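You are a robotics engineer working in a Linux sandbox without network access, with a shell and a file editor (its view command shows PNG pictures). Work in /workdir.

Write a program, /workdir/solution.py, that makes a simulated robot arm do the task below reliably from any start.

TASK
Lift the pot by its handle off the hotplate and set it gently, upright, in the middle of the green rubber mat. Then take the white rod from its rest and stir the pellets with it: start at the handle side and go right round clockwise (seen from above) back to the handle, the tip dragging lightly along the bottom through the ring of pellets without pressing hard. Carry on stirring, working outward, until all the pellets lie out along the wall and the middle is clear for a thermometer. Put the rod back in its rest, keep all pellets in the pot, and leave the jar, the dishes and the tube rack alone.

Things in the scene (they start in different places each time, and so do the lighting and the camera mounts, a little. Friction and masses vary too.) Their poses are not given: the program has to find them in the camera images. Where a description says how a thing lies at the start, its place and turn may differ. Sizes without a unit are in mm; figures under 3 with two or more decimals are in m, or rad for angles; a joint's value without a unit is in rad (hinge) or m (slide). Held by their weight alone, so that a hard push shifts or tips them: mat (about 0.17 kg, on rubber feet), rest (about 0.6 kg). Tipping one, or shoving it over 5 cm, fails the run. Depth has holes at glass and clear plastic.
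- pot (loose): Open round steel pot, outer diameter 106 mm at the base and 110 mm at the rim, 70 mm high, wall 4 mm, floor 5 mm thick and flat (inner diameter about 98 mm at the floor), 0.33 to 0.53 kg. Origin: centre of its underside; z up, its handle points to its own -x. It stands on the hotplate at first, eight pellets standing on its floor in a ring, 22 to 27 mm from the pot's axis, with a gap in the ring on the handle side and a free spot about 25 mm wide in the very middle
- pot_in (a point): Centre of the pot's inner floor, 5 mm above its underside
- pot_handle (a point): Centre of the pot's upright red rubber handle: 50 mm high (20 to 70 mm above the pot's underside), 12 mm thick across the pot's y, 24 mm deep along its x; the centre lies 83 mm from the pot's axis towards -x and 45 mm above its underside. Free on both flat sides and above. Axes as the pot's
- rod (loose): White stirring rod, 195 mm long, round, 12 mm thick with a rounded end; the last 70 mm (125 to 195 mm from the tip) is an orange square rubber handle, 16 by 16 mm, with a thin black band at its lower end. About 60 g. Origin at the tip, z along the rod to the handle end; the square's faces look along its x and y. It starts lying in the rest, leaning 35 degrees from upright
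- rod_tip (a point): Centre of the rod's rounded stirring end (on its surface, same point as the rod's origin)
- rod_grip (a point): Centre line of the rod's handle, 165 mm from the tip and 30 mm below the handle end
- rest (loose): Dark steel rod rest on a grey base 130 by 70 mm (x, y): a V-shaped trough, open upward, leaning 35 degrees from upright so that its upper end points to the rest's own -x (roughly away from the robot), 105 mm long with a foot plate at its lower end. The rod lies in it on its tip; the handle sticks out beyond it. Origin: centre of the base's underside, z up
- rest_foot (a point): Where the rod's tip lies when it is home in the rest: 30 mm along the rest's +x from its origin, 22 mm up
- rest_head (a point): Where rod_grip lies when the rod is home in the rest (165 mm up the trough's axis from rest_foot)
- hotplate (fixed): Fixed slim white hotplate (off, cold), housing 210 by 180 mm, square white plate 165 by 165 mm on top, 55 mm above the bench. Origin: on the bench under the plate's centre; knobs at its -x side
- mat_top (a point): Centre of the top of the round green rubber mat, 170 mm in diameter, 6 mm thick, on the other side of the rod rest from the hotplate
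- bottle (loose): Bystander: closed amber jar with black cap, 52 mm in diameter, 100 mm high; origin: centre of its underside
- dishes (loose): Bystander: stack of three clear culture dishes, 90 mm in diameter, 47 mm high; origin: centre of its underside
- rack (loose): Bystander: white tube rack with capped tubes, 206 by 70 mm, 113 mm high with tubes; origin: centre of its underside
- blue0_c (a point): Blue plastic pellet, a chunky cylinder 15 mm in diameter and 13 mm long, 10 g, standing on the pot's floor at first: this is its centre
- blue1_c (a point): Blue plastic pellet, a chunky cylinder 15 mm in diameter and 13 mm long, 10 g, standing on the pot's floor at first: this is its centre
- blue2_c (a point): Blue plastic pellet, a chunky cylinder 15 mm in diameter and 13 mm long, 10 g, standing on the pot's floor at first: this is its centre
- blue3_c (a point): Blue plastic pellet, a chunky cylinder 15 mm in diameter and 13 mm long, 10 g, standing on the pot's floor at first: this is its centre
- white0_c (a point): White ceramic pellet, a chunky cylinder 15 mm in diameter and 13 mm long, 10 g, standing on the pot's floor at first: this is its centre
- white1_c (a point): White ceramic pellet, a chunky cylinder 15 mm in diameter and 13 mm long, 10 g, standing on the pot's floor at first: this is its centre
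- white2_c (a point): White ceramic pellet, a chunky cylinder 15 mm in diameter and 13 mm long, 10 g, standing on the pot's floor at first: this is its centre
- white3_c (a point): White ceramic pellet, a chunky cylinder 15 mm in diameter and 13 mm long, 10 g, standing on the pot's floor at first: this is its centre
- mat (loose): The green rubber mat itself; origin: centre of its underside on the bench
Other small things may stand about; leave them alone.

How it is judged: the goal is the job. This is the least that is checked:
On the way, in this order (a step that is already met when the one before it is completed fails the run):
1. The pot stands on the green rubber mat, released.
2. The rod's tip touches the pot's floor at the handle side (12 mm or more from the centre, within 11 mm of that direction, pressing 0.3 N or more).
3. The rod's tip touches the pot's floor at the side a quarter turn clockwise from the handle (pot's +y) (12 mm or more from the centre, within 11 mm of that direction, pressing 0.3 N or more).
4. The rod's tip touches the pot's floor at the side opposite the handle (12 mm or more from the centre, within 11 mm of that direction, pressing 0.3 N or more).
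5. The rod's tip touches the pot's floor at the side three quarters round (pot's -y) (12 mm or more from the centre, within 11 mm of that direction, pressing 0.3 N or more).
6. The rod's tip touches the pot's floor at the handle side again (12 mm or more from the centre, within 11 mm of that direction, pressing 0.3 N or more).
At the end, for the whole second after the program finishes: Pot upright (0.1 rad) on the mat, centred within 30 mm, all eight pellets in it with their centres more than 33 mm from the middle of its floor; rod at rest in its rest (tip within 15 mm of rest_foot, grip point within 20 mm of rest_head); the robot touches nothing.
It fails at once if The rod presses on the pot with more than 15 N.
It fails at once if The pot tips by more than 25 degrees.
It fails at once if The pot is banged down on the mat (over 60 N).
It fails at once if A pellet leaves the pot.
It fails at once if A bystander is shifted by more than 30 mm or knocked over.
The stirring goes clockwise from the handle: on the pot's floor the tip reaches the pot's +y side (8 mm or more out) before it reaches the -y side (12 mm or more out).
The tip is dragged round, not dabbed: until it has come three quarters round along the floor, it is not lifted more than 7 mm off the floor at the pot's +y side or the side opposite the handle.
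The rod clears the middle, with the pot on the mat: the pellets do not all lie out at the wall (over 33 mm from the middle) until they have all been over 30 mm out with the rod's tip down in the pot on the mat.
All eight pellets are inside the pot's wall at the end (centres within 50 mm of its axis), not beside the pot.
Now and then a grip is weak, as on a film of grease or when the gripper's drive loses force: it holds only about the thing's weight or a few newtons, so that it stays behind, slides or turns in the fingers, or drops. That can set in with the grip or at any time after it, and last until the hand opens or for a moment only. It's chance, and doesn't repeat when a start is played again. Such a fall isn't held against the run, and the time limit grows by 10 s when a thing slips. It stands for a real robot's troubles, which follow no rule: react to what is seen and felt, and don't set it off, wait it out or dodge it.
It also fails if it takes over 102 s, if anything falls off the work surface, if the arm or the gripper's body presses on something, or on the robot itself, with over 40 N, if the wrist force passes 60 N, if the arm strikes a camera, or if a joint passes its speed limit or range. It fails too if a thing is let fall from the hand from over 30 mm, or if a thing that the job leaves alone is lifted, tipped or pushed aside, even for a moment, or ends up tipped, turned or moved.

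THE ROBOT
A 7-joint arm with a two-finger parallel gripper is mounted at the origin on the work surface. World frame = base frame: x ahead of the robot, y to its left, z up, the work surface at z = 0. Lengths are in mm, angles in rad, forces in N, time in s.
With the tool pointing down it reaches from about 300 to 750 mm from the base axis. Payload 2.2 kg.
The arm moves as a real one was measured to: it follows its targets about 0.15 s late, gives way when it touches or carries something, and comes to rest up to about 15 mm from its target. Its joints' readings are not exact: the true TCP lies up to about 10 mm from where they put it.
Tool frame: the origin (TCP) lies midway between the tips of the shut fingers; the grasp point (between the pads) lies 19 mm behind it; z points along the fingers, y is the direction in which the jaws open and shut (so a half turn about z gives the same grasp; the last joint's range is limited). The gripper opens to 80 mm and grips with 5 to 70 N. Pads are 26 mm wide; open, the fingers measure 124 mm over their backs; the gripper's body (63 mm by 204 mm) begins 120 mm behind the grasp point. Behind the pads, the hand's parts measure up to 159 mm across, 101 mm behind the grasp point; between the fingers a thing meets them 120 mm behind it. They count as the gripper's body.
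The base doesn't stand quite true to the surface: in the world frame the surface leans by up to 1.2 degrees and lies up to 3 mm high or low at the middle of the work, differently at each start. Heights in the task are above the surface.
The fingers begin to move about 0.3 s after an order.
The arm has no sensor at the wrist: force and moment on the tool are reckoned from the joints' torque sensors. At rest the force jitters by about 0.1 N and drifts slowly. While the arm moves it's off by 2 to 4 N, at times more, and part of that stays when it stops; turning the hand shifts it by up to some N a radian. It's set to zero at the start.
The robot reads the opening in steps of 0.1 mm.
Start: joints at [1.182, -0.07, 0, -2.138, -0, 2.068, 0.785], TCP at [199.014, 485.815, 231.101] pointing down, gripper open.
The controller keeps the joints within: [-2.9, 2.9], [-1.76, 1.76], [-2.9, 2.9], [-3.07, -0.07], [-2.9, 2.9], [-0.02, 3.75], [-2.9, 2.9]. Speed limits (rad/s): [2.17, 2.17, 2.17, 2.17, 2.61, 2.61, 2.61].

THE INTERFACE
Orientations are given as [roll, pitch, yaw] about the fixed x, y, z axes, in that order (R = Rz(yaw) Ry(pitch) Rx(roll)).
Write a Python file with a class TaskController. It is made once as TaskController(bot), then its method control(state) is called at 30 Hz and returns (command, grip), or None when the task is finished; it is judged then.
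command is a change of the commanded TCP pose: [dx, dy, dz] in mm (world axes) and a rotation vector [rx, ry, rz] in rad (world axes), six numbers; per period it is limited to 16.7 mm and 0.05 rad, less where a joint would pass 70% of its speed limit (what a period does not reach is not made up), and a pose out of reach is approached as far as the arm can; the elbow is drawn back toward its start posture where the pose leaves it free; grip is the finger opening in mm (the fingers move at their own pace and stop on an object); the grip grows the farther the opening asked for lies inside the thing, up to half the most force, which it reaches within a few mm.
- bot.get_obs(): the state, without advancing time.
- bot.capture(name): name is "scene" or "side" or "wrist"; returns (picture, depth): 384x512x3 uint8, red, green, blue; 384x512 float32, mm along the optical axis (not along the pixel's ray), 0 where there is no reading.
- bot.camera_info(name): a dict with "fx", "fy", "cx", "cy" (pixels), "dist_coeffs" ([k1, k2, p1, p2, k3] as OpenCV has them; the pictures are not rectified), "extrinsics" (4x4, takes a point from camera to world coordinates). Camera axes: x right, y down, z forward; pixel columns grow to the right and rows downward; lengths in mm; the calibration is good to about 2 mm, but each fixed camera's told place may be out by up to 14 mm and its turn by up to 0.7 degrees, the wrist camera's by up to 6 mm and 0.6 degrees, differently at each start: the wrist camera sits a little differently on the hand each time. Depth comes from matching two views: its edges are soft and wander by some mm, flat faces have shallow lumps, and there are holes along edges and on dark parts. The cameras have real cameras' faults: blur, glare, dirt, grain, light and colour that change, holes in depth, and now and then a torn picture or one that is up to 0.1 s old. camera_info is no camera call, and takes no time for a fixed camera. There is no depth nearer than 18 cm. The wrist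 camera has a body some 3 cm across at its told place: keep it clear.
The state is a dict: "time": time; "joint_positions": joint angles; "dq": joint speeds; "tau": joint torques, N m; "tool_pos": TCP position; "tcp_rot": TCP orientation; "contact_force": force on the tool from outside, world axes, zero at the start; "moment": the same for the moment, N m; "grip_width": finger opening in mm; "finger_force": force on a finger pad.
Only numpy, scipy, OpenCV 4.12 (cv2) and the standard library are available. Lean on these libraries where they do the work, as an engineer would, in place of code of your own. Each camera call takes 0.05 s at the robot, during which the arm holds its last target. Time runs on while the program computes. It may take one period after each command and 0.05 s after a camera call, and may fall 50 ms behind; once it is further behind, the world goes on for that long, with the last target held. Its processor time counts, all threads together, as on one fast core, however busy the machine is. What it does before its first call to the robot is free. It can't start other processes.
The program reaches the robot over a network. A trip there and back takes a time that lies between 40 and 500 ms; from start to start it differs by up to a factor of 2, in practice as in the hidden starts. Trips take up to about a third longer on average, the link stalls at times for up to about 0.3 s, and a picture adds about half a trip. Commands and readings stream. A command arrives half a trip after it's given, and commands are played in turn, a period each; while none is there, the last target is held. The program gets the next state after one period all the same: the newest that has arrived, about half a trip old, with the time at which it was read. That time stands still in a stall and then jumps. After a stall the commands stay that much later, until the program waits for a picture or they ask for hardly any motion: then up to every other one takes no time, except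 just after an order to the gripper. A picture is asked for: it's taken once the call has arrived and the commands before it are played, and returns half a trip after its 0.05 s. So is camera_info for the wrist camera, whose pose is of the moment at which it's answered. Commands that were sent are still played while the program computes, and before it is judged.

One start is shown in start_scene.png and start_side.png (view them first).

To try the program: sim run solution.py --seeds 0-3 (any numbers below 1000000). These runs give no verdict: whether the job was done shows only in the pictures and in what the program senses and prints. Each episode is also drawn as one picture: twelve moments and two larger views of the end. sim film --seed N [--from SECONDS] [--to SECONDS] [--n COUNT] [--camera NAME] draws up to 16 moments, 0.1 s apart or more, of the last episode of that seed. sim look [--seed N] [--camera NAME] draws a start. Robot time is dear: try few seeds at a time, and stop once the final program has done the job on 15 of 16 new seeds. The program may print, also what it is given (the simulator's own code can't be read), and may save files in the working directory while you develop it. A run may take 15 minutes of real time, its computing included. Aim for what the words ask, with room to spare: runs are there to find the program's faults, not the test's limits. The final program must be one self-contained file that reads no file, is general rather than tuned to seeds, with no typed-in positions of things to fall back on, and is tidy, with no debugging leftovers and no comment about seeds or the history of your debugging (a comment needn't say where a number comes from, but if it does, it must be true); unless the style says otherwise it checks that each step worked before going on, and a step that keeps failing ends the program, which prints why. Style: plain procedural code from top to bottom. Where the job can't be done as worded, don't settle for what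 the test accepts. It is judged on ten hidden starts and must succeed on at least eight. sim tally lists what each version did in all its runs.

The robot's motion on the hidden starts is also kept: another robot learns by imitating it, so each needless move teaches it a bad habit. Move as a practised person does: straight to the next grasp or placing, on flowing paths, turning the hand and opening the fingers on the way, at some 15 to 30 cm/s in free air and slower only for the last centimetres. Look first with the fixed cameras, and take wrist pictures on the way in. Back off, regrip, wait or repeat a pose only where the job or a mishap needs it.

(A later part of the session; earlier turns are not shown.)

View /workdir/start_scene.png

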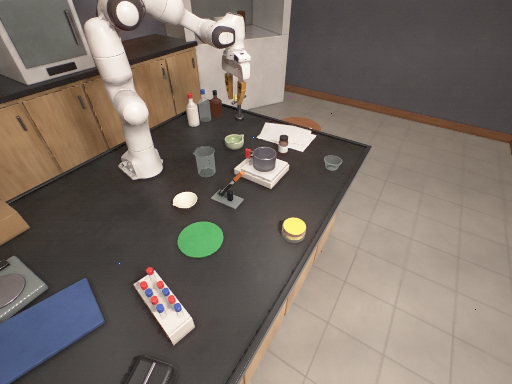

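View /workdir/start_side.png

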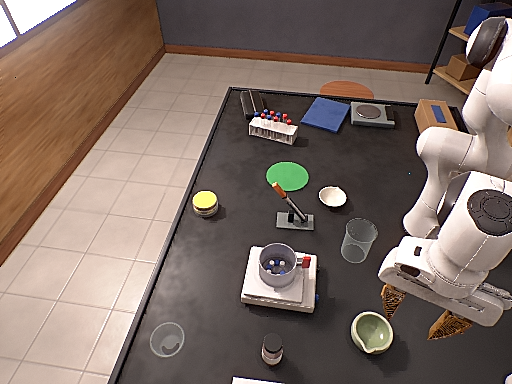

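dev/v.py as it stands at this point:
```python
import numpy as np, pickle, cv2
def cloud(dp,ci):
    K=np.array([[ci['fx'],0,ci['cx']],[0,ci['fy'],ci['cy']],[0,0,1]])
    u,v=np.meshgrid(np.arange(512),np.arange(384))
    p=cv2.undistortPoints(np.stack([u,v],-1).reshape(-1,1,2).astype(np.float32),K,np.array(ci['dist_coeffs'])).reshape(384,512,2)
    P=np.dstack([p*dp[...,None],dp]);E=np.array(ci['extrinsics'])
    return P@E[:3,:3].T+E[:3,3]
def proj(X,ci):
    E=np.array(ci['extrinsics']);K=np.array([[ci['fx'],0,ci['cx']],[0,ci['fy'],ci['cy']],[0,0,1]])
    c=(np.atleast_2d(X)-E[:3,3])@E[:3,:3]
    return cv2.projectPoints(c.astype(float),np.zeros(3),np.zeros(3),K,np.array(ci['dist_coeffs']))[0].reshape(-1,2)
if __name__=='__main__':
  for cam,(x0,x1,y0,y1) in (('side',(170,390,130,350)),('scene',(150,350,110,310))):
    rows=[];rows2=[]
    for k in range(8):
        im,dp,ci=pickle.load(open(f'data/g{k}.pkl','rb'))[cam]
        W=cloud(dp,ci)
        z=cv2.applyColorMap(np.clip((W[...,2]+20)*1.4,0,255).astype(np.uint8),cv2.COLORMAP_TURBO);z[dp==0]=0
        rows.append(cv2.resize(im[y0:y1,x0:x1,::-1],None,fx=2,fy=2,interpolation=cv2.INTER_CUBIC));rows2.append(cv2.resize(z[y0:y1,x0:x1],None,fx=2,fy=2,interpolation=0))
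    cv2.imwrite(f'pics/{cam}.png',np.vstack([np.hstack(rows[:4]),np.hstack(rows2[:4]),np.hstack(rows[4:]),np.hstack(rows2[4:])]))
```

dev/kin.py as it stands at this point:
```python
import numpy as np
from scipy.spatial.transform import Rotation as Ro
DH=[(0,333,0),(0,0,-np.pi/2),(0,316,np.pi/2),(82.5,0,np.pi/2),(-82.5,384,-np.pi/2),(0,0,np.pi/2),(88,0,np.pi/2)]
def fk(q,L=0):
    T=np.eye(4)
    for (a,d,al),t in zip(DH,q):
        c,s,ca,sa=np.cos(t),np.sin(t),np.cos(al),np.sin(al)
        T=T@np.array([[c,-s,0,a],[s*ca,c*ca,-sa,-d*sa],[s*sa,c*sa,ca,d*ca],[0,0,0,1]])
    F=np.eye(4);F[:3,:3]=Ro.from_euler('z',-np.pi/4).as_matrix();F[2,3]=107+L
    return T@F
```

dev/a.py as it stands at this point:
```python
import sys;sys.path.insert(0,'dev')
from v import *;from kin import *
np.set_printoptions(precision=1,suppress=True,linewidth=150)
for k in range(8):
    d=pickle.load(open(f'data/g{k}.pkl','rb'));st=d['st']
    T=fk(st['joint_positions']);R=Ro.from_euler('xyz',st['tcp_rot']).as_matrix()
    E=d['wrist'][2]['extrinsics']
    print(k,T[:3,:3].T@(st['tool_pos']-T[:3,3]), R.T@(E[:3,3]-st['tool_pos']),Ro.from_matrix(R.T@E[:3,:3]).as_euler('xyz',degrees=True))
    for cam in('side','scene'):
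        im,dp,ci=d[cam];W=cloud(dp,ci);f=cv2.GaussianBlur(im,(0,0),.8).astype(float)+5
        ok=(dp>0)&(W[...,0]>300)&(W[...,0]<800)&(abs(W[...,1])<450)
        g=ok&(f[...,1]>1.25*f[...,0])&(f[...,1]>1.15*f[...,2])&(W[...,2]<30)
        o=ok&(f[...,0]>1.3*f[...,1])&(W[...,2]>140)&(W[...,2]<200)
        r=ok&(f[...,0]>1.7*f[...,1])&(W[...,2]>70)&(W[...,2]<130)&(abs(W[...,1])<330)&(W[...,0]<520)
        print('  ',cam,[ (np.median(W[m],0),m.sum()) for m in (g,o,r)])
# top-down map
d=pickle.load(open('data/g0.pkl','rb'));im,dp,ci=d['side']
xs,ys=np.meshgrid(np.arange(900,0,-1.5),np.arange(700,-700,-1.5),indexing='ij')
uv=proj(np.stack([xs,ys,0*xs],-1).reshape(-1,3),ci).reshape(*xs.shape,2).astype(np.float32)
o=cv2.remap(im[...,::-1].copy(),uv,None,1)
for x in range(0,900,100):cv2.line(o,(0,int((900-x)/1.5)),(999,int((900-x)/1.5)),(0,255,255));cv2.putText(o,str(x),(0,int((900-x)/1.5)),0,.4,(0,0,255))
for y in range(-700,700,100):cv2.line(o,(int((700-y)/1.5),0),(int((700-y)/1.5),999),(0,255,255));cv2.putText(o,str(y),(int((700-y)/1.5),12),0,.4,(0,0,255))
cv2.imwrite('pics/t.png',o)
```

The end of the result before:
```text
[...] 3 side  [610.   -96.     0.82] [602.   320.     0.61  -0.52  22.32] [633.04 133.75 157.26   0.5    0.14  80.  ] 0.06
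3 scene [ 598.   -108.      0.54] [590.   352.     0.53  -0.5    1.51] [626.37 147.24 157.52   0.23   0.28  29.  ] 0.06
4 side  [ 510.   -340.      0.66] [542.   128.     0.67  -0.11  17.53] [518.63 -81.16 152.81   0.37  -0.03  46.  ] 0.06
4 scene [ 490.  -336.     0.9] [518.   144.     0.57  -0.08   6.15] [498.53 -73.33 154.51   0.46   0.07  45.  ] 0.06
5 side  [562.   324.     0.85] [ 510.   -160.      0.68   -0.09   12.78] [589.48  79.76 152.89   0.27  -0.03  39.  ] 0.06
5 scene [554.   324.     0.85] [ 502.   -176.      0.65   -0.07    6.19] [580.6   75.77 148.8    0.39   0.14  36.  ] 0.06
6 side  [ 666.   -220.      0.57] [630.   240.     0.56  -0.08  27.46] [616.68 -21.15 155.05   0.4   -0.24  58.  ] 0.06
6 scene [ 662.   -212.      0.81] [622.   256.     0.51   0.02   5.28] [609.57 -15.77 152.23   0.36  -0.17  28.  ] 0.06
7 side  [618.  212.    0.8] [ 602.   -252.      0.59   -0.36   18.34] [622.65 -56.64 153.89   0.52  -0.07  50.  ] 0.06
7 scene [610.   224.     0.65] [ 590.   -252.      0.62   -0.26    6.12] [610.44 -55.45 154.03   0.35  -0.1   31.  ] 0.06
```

```bash
cd /workdir; (sed '/^if __name__/,$d' dev/per.py; cat <<'E'
import pickle,os
def hand(yaw,tilt=0): return Rotation.from_euler('xyz',[np.pi,tilt,yaw])
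class TaskController:
    def __init__(s,bot):
        s.bot=bot;s.g=s.run();s.log=[];s.pics=[];s.grip=80
    def control(s,st):
        s.st=st
        try: c=next(s.g)
        except StopIteration:
            k=0
            while os.path.exists(f'/workdir/data/e{k}.pkl'):k+=1
            pickle.dump((s.log,s.pics),open(f'/workdir/data/e{k}.pkl','wb'));print(k);return None
        s.log.append((st,s.p.copy(),s.R.as_quat(),s.grip));return c,s.grip
    def go(s,p,R):
        c=np.r_[p-s.p,(R*s.R.inv()).as_rotvec()];s.p=p;s.R=R;return c
    def move(s,p,R,T):
        p0,R0=s.p,s.R;w=(R*R0.inv()).as_rotvec();n=int(T*30)
        for i in range(1,n+1):
            t=i/n;u=t**3*(10-15*t+6*t*t)
            yield s.go(p0+u*(p-p0),Rotation.from_rotvec(u*w)*R0)
    def wait(s,T):
        for i in range(int(T*30)): yield np.zeros(6)
    def pic(s,tag,n='wrist'):
        im,dp=s.bot.capture(n);st=s.bot.get_obs();s.pics.append((tag,im,dp,s.bot.camera_info(n),st))
    def run(s):
        s.p=np.array(s.st['tool_pos']);s.R=Rotation.from_euler('xyz',s.st['tcp_rot'])
        s.pic('side','side');s.pic('scene','scene');s.pic('start')
        P,c=bench_cloud(*s.pics[0][1:4])
        mat=np.r_[find_mat(P,c)[0],0];xy,_,a,_=find_pot(P,c);g,_,b,_=find_rod(P,c)
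        h=np.r_[xy,125]-83*heading(a)
        yield from s.move(h+[0,0,110],hand(a),3);yield from s.wait(1);s.pic('pot110')
        yield from s.move(h+[0,0,50],hand(a),1);yield from s.wait(1);s.pic('pot50')
        yield from s.move(h+[0,0,130],hand(a),1)
        yield from s.move(g+[0,0,100]-70*heading(b),hand(b,0.0),2);yield from s.wait(1);s.pic('rodA')
        yield from s.move(g+[0,0,50]-50*heading(b),hand(b,0.35),1.2);yield from s.wait(1);s.pic('rodB')
        yield from s.move(g+[0,0,100]-70*heading(b),hand(b,0.1),1)
        s.grip=16
        c=mat+[0,0,200];R=hand(np.arctan2(mat[1],mat[0])*.5,-.22)
        yield from s.move(c,R,2);yield from s.wait(1);s.pic('mat')
        for i in range(300):
            t=i/30;r=min(25,t*12);yield s.go(c+r*heading(-t*2*np.pi/3),R)
        yield from s.wait(1)
E
) > dev/ex1.py; sim run dev/ex1.py --seeds 0-2
```

```text
seed 0: ran (31.51 s, 0.07 s of it while the program computed)
  peaks (forces smoothed over 0.04 s; joint_speed as a share of its limit): {'wrist_N': 1.41, 'joint_speed': 0.39}
  printed:
    1
seed 1: ran (31.31 s, 0.07 s of it while the program computed)
  peaks (forces smoothed over 0.04 s; joint_speed as a share of its limit): {'wrist_N': 1.17, 'joint_speed': 0.34}
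  printed:
    2
seed 2: ran (31.1 s, 0.07 s of it while the program computed)
  peaks (forces smoothed over 0.04 s; joint_speed as a share of its limit): {'wrist_N': 1.52, 'joint_speed': 0.32}
  printed:
    0
seed 0 drawn, picture: /workdir/pics/film_11_0.png
seed 1 drawn, picture: /workdir/pics/film_11_1.png
seed 2 drawn, picture: /workdir/pics/film_11_2.png
3 run
```

```bash
cd /workdir; cat > dev/plot.py <<'E'
import numpy as np,cv2
def plot(fn,t,panels,W=1600,H=190):
    out=[]
    for name,Y in panels:
        Y=np.array(Y,float).reshape(len(t),-1);im=np.full((H,W,3),255,np.uint8)
        lo,hi=np.nanmin(Y),np.nanmax(Y)+1e-6
        X=(t-t[0])/(t[-1]-t[0])*(W-50)+45
        for s in range(int(t[0])+1,int(t[-1])+1):
            x=int((s-t[0])/(t[-1]-t[0])*(W-50)+45);cv2.line(im,(x,0),(x,H),(230,230,230));cv2.putText(im,str(s),(x,H-2),0,.3,(0,0,0))
        st=10**np.floor(np.log10((hi-lo)/2.5));st*=1 if (hi-lo)/st<8 else 2 if (hi-lo)/st<16 else 5
        for v in np.arange(np.ceil(lo/st)*st,hi,st):
            y=int((hi-v)/(hi-lo)*(H-20)+8);cv2.line(im,(45,y),(W,y),(215,215,215));cv2.putText(im,'%g'%round(v,4),(0,y+4),0,.35,(0,0,0))
        for j in range(Y.shape[1]):
            cv2.polylines(im,[np.c_[X,(hi-Y[:,j])/(hi-lo)*(H-20)+8].astype(np.int32)],False,[(0,0,255),(0,150,0),(255,0,0),(0,0,0),(200,0,200),(0,160,220),(160,160,0)][j],1,cv2.LINE_AA)
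        cv2.putText(im,name,(60,14),0,.5,(0,0,0));im[-1]=0;out.append(im)
    cv2.imwrite(fn,np.vstack(out))
E
cat > dev/b.py <<'E'
import sys;sys.path.insert(0,'dev')
from v import *;from plot import *;from kin import *
log,pics=pickle.load(open('data/e1.pkl','rb'))
t=np.array([l[0]['time'] for l in log]);p=np.array([l[0]['tool_pos'] for l in log]);c=np.array([l[1] for l in log])
Rm=Ro.from_euler('xyz',[l[0]['tcp_rot'] for l in log]);Rc=Ro.from_quat([l[2] for l in log])
k=10;cd=np.r_[[c[0]]*k,c[:-k]];Rd=Rc[np.maximum(np.arange(len(c))-k,0)]
plot('pics/t.png',t,[('pos',p),('err(delayed 10)',np.clip(p-cd,-15,15)),('rot err deg',np.clip(np.degrees((Rm*Rd.inv()).as_rotvec()),-4,4)),('F',[l[0]['contact_force'] for l in log]),('M',[l[0]['moment'] for l in log]),('w',[(l[0]['grip_width'],l[3]) for l in log])])
rows=[]
for e in range(3):
    log,pics=pickle.load(open(f'data/e{e}.pkl','rb'))
    r=[];r2=[]
    for tag,im,dp,ci,st in pics[3:]:
        W=cloud(dp,ci);z=cv2.applyColorMap(np.clip((W[...,2]+20)*1.2,0,255).astype(np.uint8),cv2.COLORMAP_TURBO);z[dp==0]=0
        r.append(im[...,::-1]);r2.append(z)
    rows.append(np.hstack(r))
    if e==1: rows.append(np.hstack(r2))
cv2.imwrite('pics/u.png',cv2.resize(np.vstack(rows),None,fx=.78,fy=.78,interpolation=cv2.INTER_AREA))
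E
python3 dev/b.py
```

View /workdir/pics/t.png

View /workdir/pics/u.png

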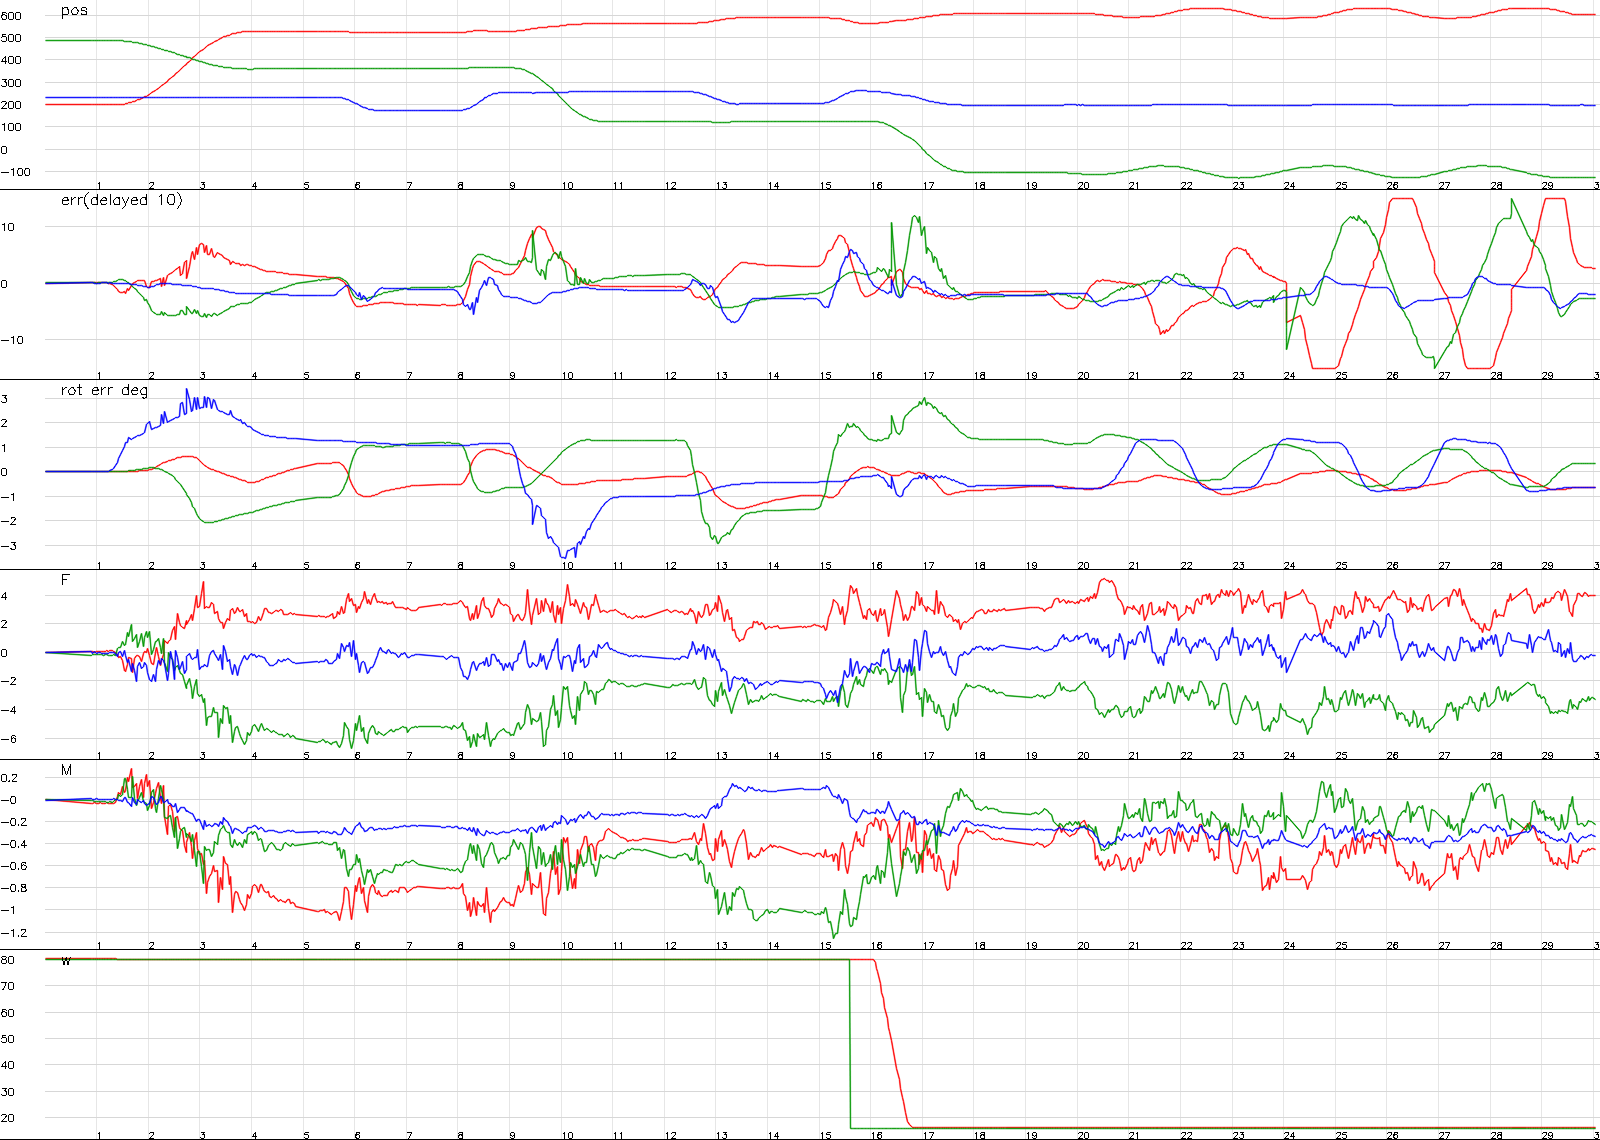

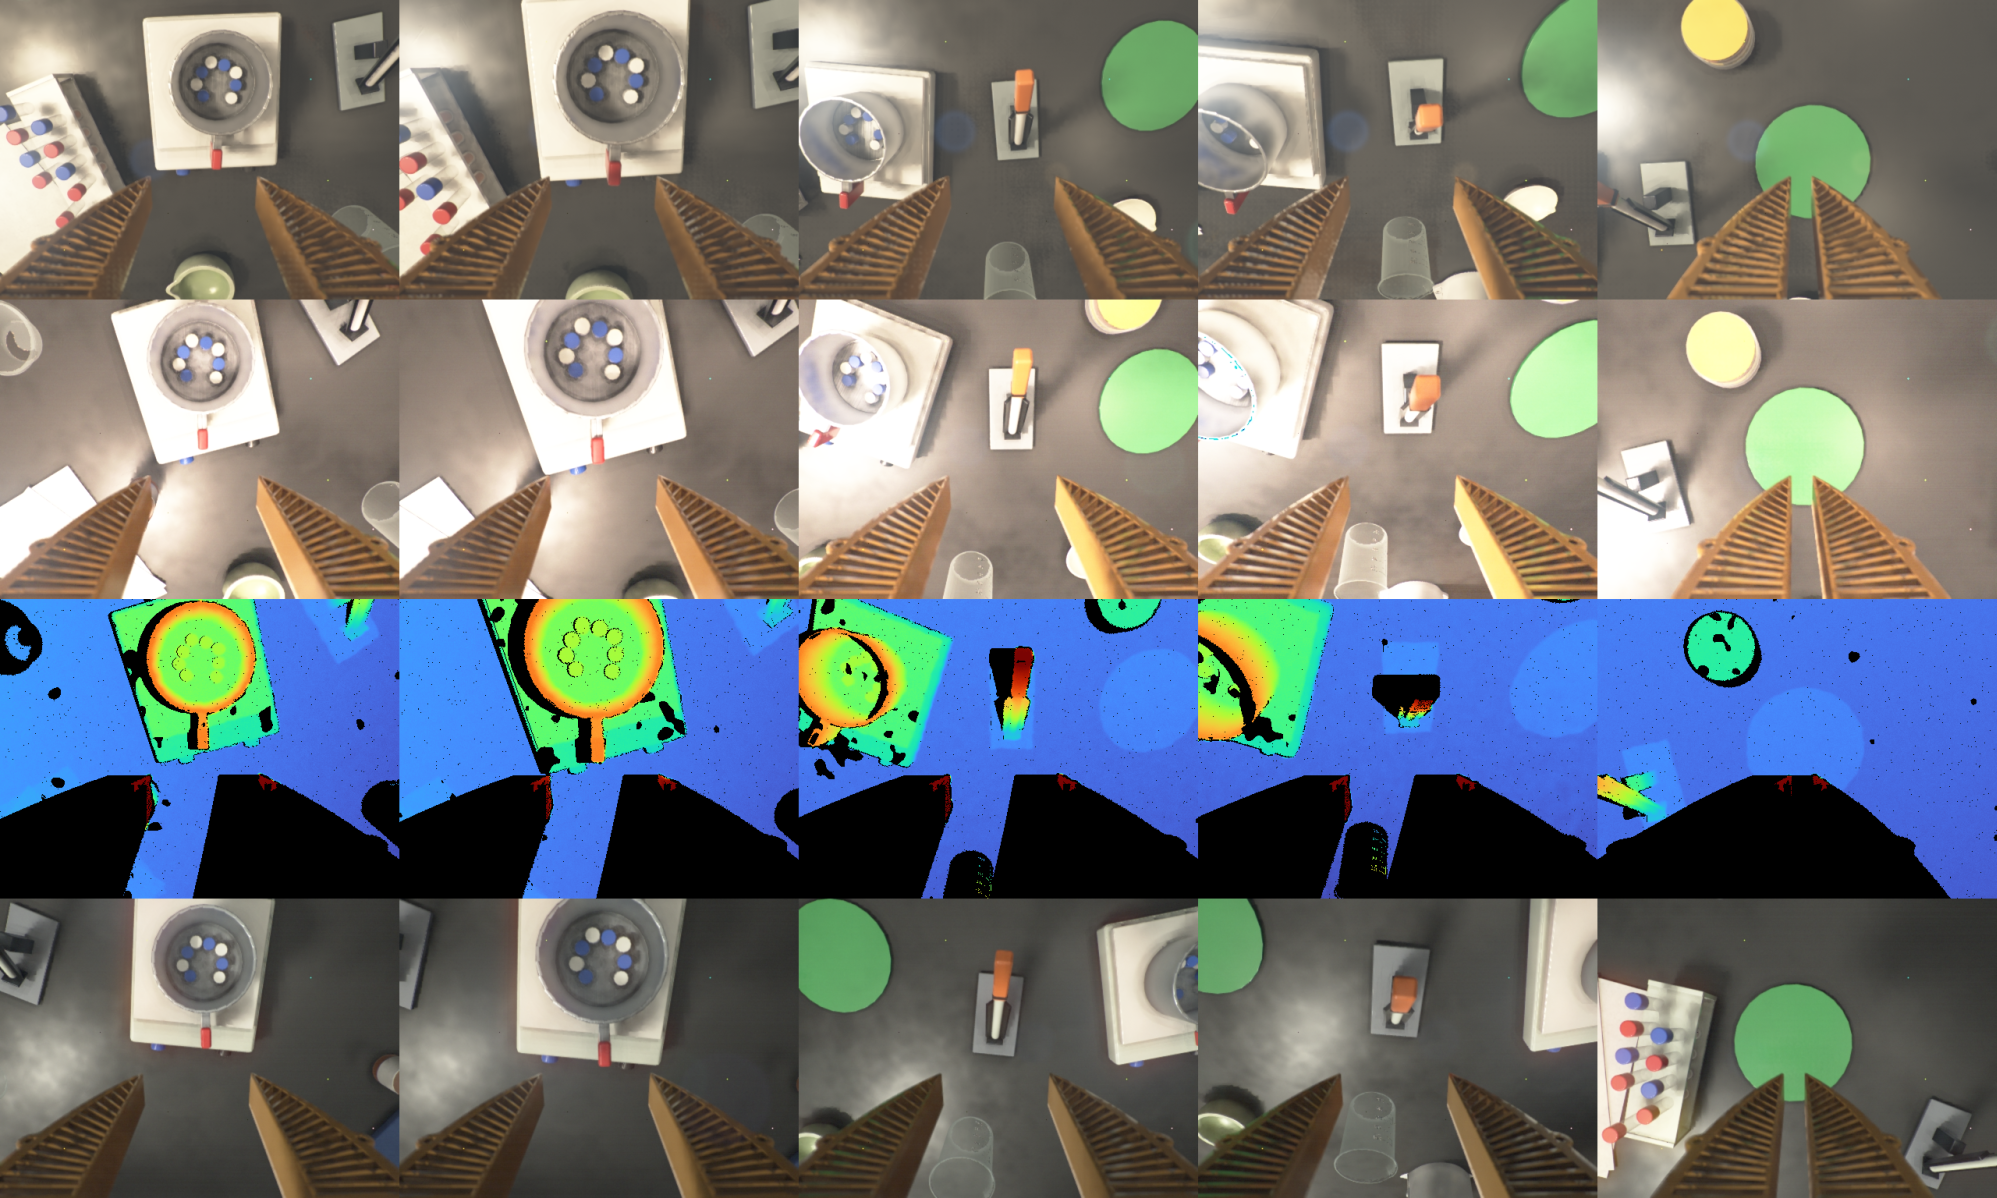

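```bash
cd /workdir; cat >> dev/kin.py <<'E'
def jac(q,L=205.3):
    T=np.eye(4);Z=[];O=[]
    for (a,d,al),t in zip(DH,q):
        c,s,ca,sa=np.cos(t),np.sin(t),np.cos(al),np.sin(al)
        T=T@np.array([[c,-s,0,a],[s*ca,c*ca,-sa,-d*sa],[s*sa,c*sa,ca,d*ca],[0,0,0,1]]);Z.append(T[:3,2]);O.append(T[:3,3])
    p=fk(q,L)[:3,3]
    return np.array([np.r_[np.cross(z,p-o),z] for z,o in zip(Z,O)]).T
E
cat > dev/c.py <<'E'
import sys;sys.path.insert(0,'dev')
from v import *;from plot import *;from kin import *
np.set_printoptions(precision=3,suppress=True,linewidth=150)
pan=[];img=np.full((500,1500,3),255,np.uint8)
for e in range(3):
  log,pics=pickle.load(open(f'data/e{e}.pkl','rb'))
  t=np.array([l[0]['time'] for l in log]);q=np.array([l[0]['joint_positions'] for l in log]);c=np.array([l[1] for l in log])
  Rc=Ro.from_quat([l[2] for l in log]);qq=q[0].copy();Q=[]
  for i in range(len(t)):
    for _ in range(2):
        T=fk(qq,205.3);J=jac(qq);er=np.r_[c[i]-T[:3,3],(Rc[i]*Ro.from_matrix(T[:3,:3]).inv()).as_rotvec()]
        Ji=np.linalg.pinv(J);qq=qq+Ji@er+(np.eye(7)-Ji@J)@(q[0]-qq)*.03
    Q.append(qq)
  Q=np.array(Q);k=[7,9,9][e];Qd=np.r_[[Q[0]]*k,Q[:-k]]
  if e==0: pan+=[(f'q{j+1} err mrad / cmd vel',np.c_[1e3*(q-Qd)[:,j],np.clip(np.gradient(Qd[:,j])*3000,-20,20)]) for j in range(7)];t0=t
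  p=np.array([l[0]['tool_pos'] for l in log]);Rm=Ro.from_euler('xyz',[l[0]['tcp_rot'] for l in log])
  a=Rc[-1].inv().apply([0,0,-146]);tip=p+Rm.apply(a);m=c[-150:-60].mean(0)+[0,0,-146]
  cv2.circle(img,(250+500*e,250),25*7,(0,200,0));cv2.polylines(img,[((tip[-250:,:2]-m[:2])*7+[250+500*e,250]).astype(np.int32)],0,(0,0,255))
  print(tip[-220:-30,2].min()-m[2],tip[-220:-30,2].max()-m[2], np.percentile(np.diff(t),[1,10,50,90,99]))
  E=pics[3][3]['extrinsics'];st=pics[3][4];R=Ro.from_euler('xyz',st['tcp_rot']).as_matrix();print(R.T@(E[:3,3]-st['tool_pos']),Ro.from_matrix(R.T@E[:3,:3]).as_euler('xyz',degrees=True))
plot('pics/t.png',t0,pan,H=160);cv2.imwrite('pics/u.png',img)
E
python3 dev/c.py
```

View /workdir/pics/t.png

View /workdir/pics/u.png

```text
-4.472824079035007 1.2114607842204634 [0.    0.025 0.033 0.042 0.081]
[  82.143   -1.475 -185.823] [-16.099   0.025  90.011]
-4.475877823685494 1.1853727236200768 [0.    0.025 0.033 0.042 0.194]
[  82.188   -1.484 -185.806] [-16.116   0.02   90.016]
-4.32050930568505 1.001689999857291 [0.025 0.025 0.033 0.042 0.042]
[  82.035   -1.406 -185.704] [-16.107   0.045  90.006]
```

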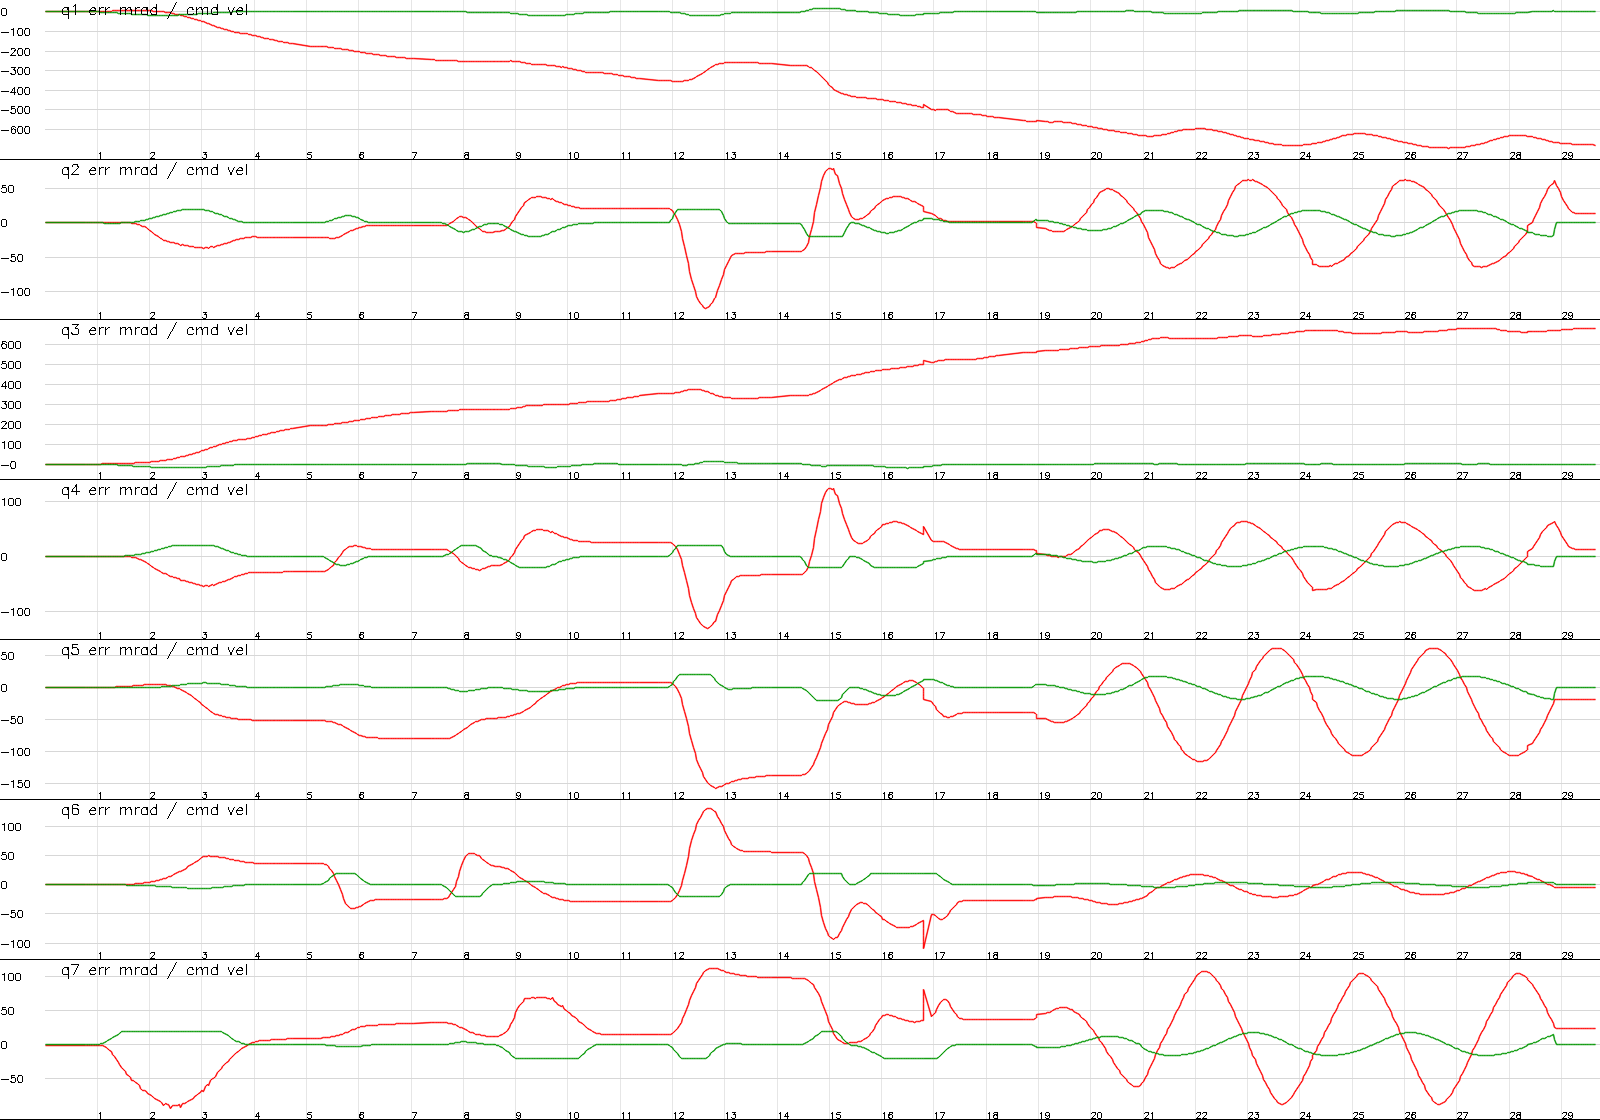

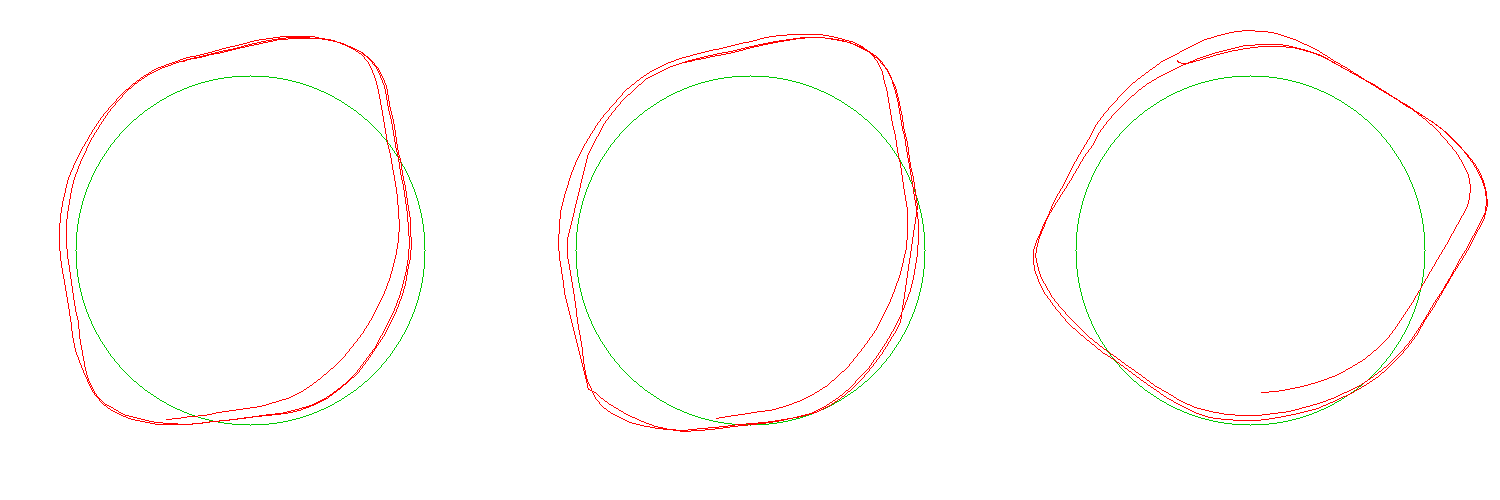

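```bash
cd /workdir; cat > dev/c.py <<'E'
import sys;sys.path.insert(0,'dev')
from v import *;from plot import *;from kin import *
np.set_printoptions(precision=3,suppress=True,linewidth=150)
for e in range(3):
  log,pics=pickle.load(open(f'data/e{e}.pkl','rb'))
  t=np.array([l[0]['time'] for l in log]);q=np.array([l[0]['joint_positions'] for l in log]);c=np.array([l[1] for l in log])
  dq=np.array([l[0]['dq'] for l in log]);tau=np.array([l[0]['tau'] for l in log])
  Rc=Ro.from_quat([l[2] for l in log]);qq=q[0].copy();Q=[]
  for i in range(len(t)):
    qq[2]=q[min(i+10,len(t)-1),2]
    for _ in range(3):
        T=fk(qq,205.3);J=jac(qq);J[:,2]=0;er=np.r_[c[i]-T[:3,3],(Rc[i]*Ro.from_matrix(T[:3,:3]).inv()).as_rotvec()]
        qq=qq+np.linalg.pinv(J)@er
    Q.append(qq.copy())
  Q=np.array(Q);k=[7,9,7][e];Qd=np.r_[[Q[0]]*k,Q[:-k]]
  if e==1:
    plot('pics/t.png',t,[('q3',q[:,2])]+[(f'q{j+1} err mrad / vel*100',np.c_[np.clip(1e3*(q-Qd)[:,j],-40,40),np.clip(dq[:,j]*100,-20,20)]) for j in (0,1,3,4,5,6)],H=170)
E
python3 dev/c.py
```

View /workdir/pics/t.png

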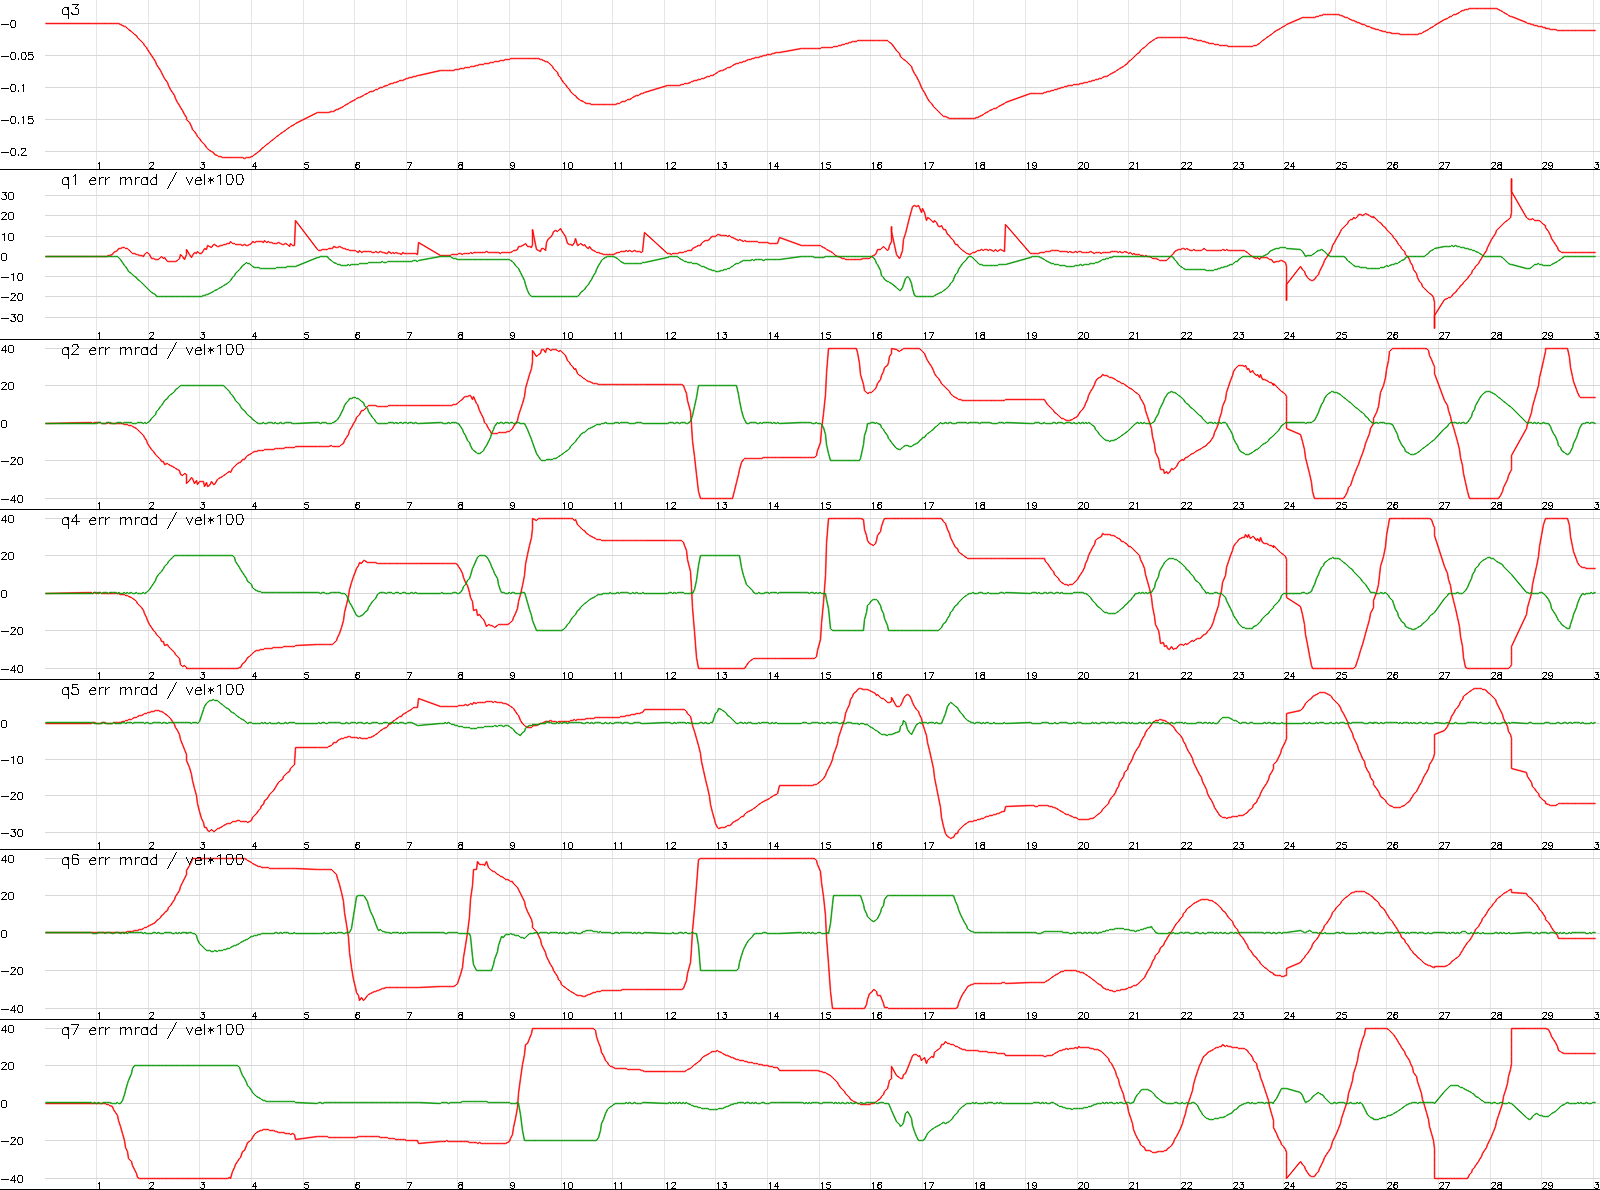

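```bash
cd /workdir; cat > dev/fit.py <<'E'
import sys;sys.path.insert(0,'dev')
from v import *;from plot import *;from kin import *
from scipy.optimize import least_squares
np.set_printoptions(precision=3,suppress=True,linewidth=150)
D=[]
for e in range(3):
  log,pics=pickle.load(open(f'data/e{e}.pkl','rb'))
  t=np.array([l[0]['time'] for l in log]);q=np.array([l[0]['joint_positions'] for l in log]);c=np.array([l[1] for l in log])
  dq=np.array([l[0]['dq'] for l in log])
  Rc=Ro.from_quat([l[2] for l in log]);qq=q[0].copy();Q=[]
  for i in range(len(t)):
    qq[2]=q[min(i+10,len(t)-1),2]
    for _ in range(3):
        T=fk(qq,205.3);J=jac(qq);J[:,2]=0;er=np.r_[c[i]-T[:3,3],(Rc[i]*Ro.from_matrix(T[:3,:3]).inv()).as_rotvec()]
        qq=qq+np.linalg.pinv(J)@er
    Q.append(qq.copy())
  Q=np.array(Q)
  # segments between pictures; drop everything after a stall in the segment
  cuts=[0]+[int(np.searchsorted(t,p[4]['time']-1e-6)) for p in pics[3:]]+[len(t)]
  for a,b in zip(cuts[:-1],cuts[1:]):
    a+=1;tt=t[a:b];r=tt-np.arange(b-a)/30;r0=np.median(r[:20]);bad=np.where(abs(r-r0)>.05)[0];bad=bad[bad>3]
    n=bad[0] if len(bad) else b-a
    print(e,a,b,n)
    if n<25: continue
    s=slice(a,a+n);ok=np.arange(n)>8
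    Js=[[jac(x,L)*np.r_[[1e-3]*3,1,1,1][:,None] for x in q[s]] for L in (0,205.3)]
    D.append(dict(e=e,t=t[s],tc=r0+np.arange(n)/30,Q=Q[s],q=q[s],dq=dq[s],J=np.array(Js),ok=ok))
def torque(x,d):
    Kq,F,Dq=np.exp(x[:7]),x[7:14],x[14:21];kr,dx,dr,L=x[21:25];dl=x[25+d['e']]
    qc=np.array([np.interp(d['t']-dl,d['tc'],d['Q'][:,j]) for j in range(7)]).T
    J=d['J'][0]*(1-L)+d['J'][1]*L;e=qc-d['q']
    w=np.einsum('nij,nj->ni',J,e)*np.r_[[750]*3,[kr]*3]-np.einsum('nij,nj->ni',J,d['dq'])*np.r_[[dx]*3,[dr]*3]
    return Kq*e-Dq*d['dq']+np.einsum('nij,ni->nj',J,w),F
x0=np.r_[np.log([40,30,50,25,35,25,10]),[.7]*7,4,6,5,5,3,2,1,15,37,2,0,.15,.15,.15]
def res(x):
    o=[]
    for d in D:
        T,F=torque(x,d);mv=abs(d['dq'])>.015
        o.append(np.where(mv,T-F*np.sign(d['dq']),np.sign(T)*np.maximum(abs(T)-F,0))[d['ok']].ravel())
    return np.r_[np.concatenate(o),(x[:7]-x0[:7])*PR,(x[14:21]-x0[14:21])*.3]
for PR in (100,2):
  r=least_squares(res,x0,loss='soft_l1',f_scale=.1 if PR<10 else .2);x=r.x
  print(np.exp(x[:7]),x[7:14],x[14:21],x[21:],np.std(r.fun))
  if PR==100:xx=x
T=np.vstack([torque(xx,d)[0] for d in D]);dq=np.vstack([d['dq'] for d in D])
plot('pics/t.png',np.arange(len(T))/30,[(f'j{j+1}',np.c_[np.clip(T[:,j],-3,3),np.clip(dq[:,j]*20,-1,1)*xx[7+j]]) for j in range(7)],H=170,W=1900)
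E
python3 dev/fit.py
```

View /workdir/pics/t.png

```text
0 1 121 120
0 122 181 59
0 182 301 119
0 302 367 65
0 368 487 77
0 488 816 9
1 1 121 120
1 122 181 59
1 182 301 119
1 302 367 65
1 368 487 53
1 488 816 150
2 1 121 120
2 122 181 59
2 182 301 119
2 302 367 65
2 368 487 119
2 488 816 328
[39.93  21.508 49.99  24.881 34.901 25.045  9.991] [0.541 1.193 0.183 1.265 0.863 0.809 0.249] [-2.384  1.684  0.279  3.607 -0.76   0.344  0.657] [ 2.476  5.26  -0.091  0.16   0.278  0.31   0.3  ] 0.5704057512067677
[ 1.584  0.6   30.34   1.211  4.381 28.258  0.732] [0.446 0.946 0.182 0.913 0.175 0.828 0.035] [-2.874  0.05  -2.157  1.114 -0.726  0.351  0.183] [ 1.431  1.289 -0.118  0.097  0.286  0.319  0.311] 0.4586559858253985
```

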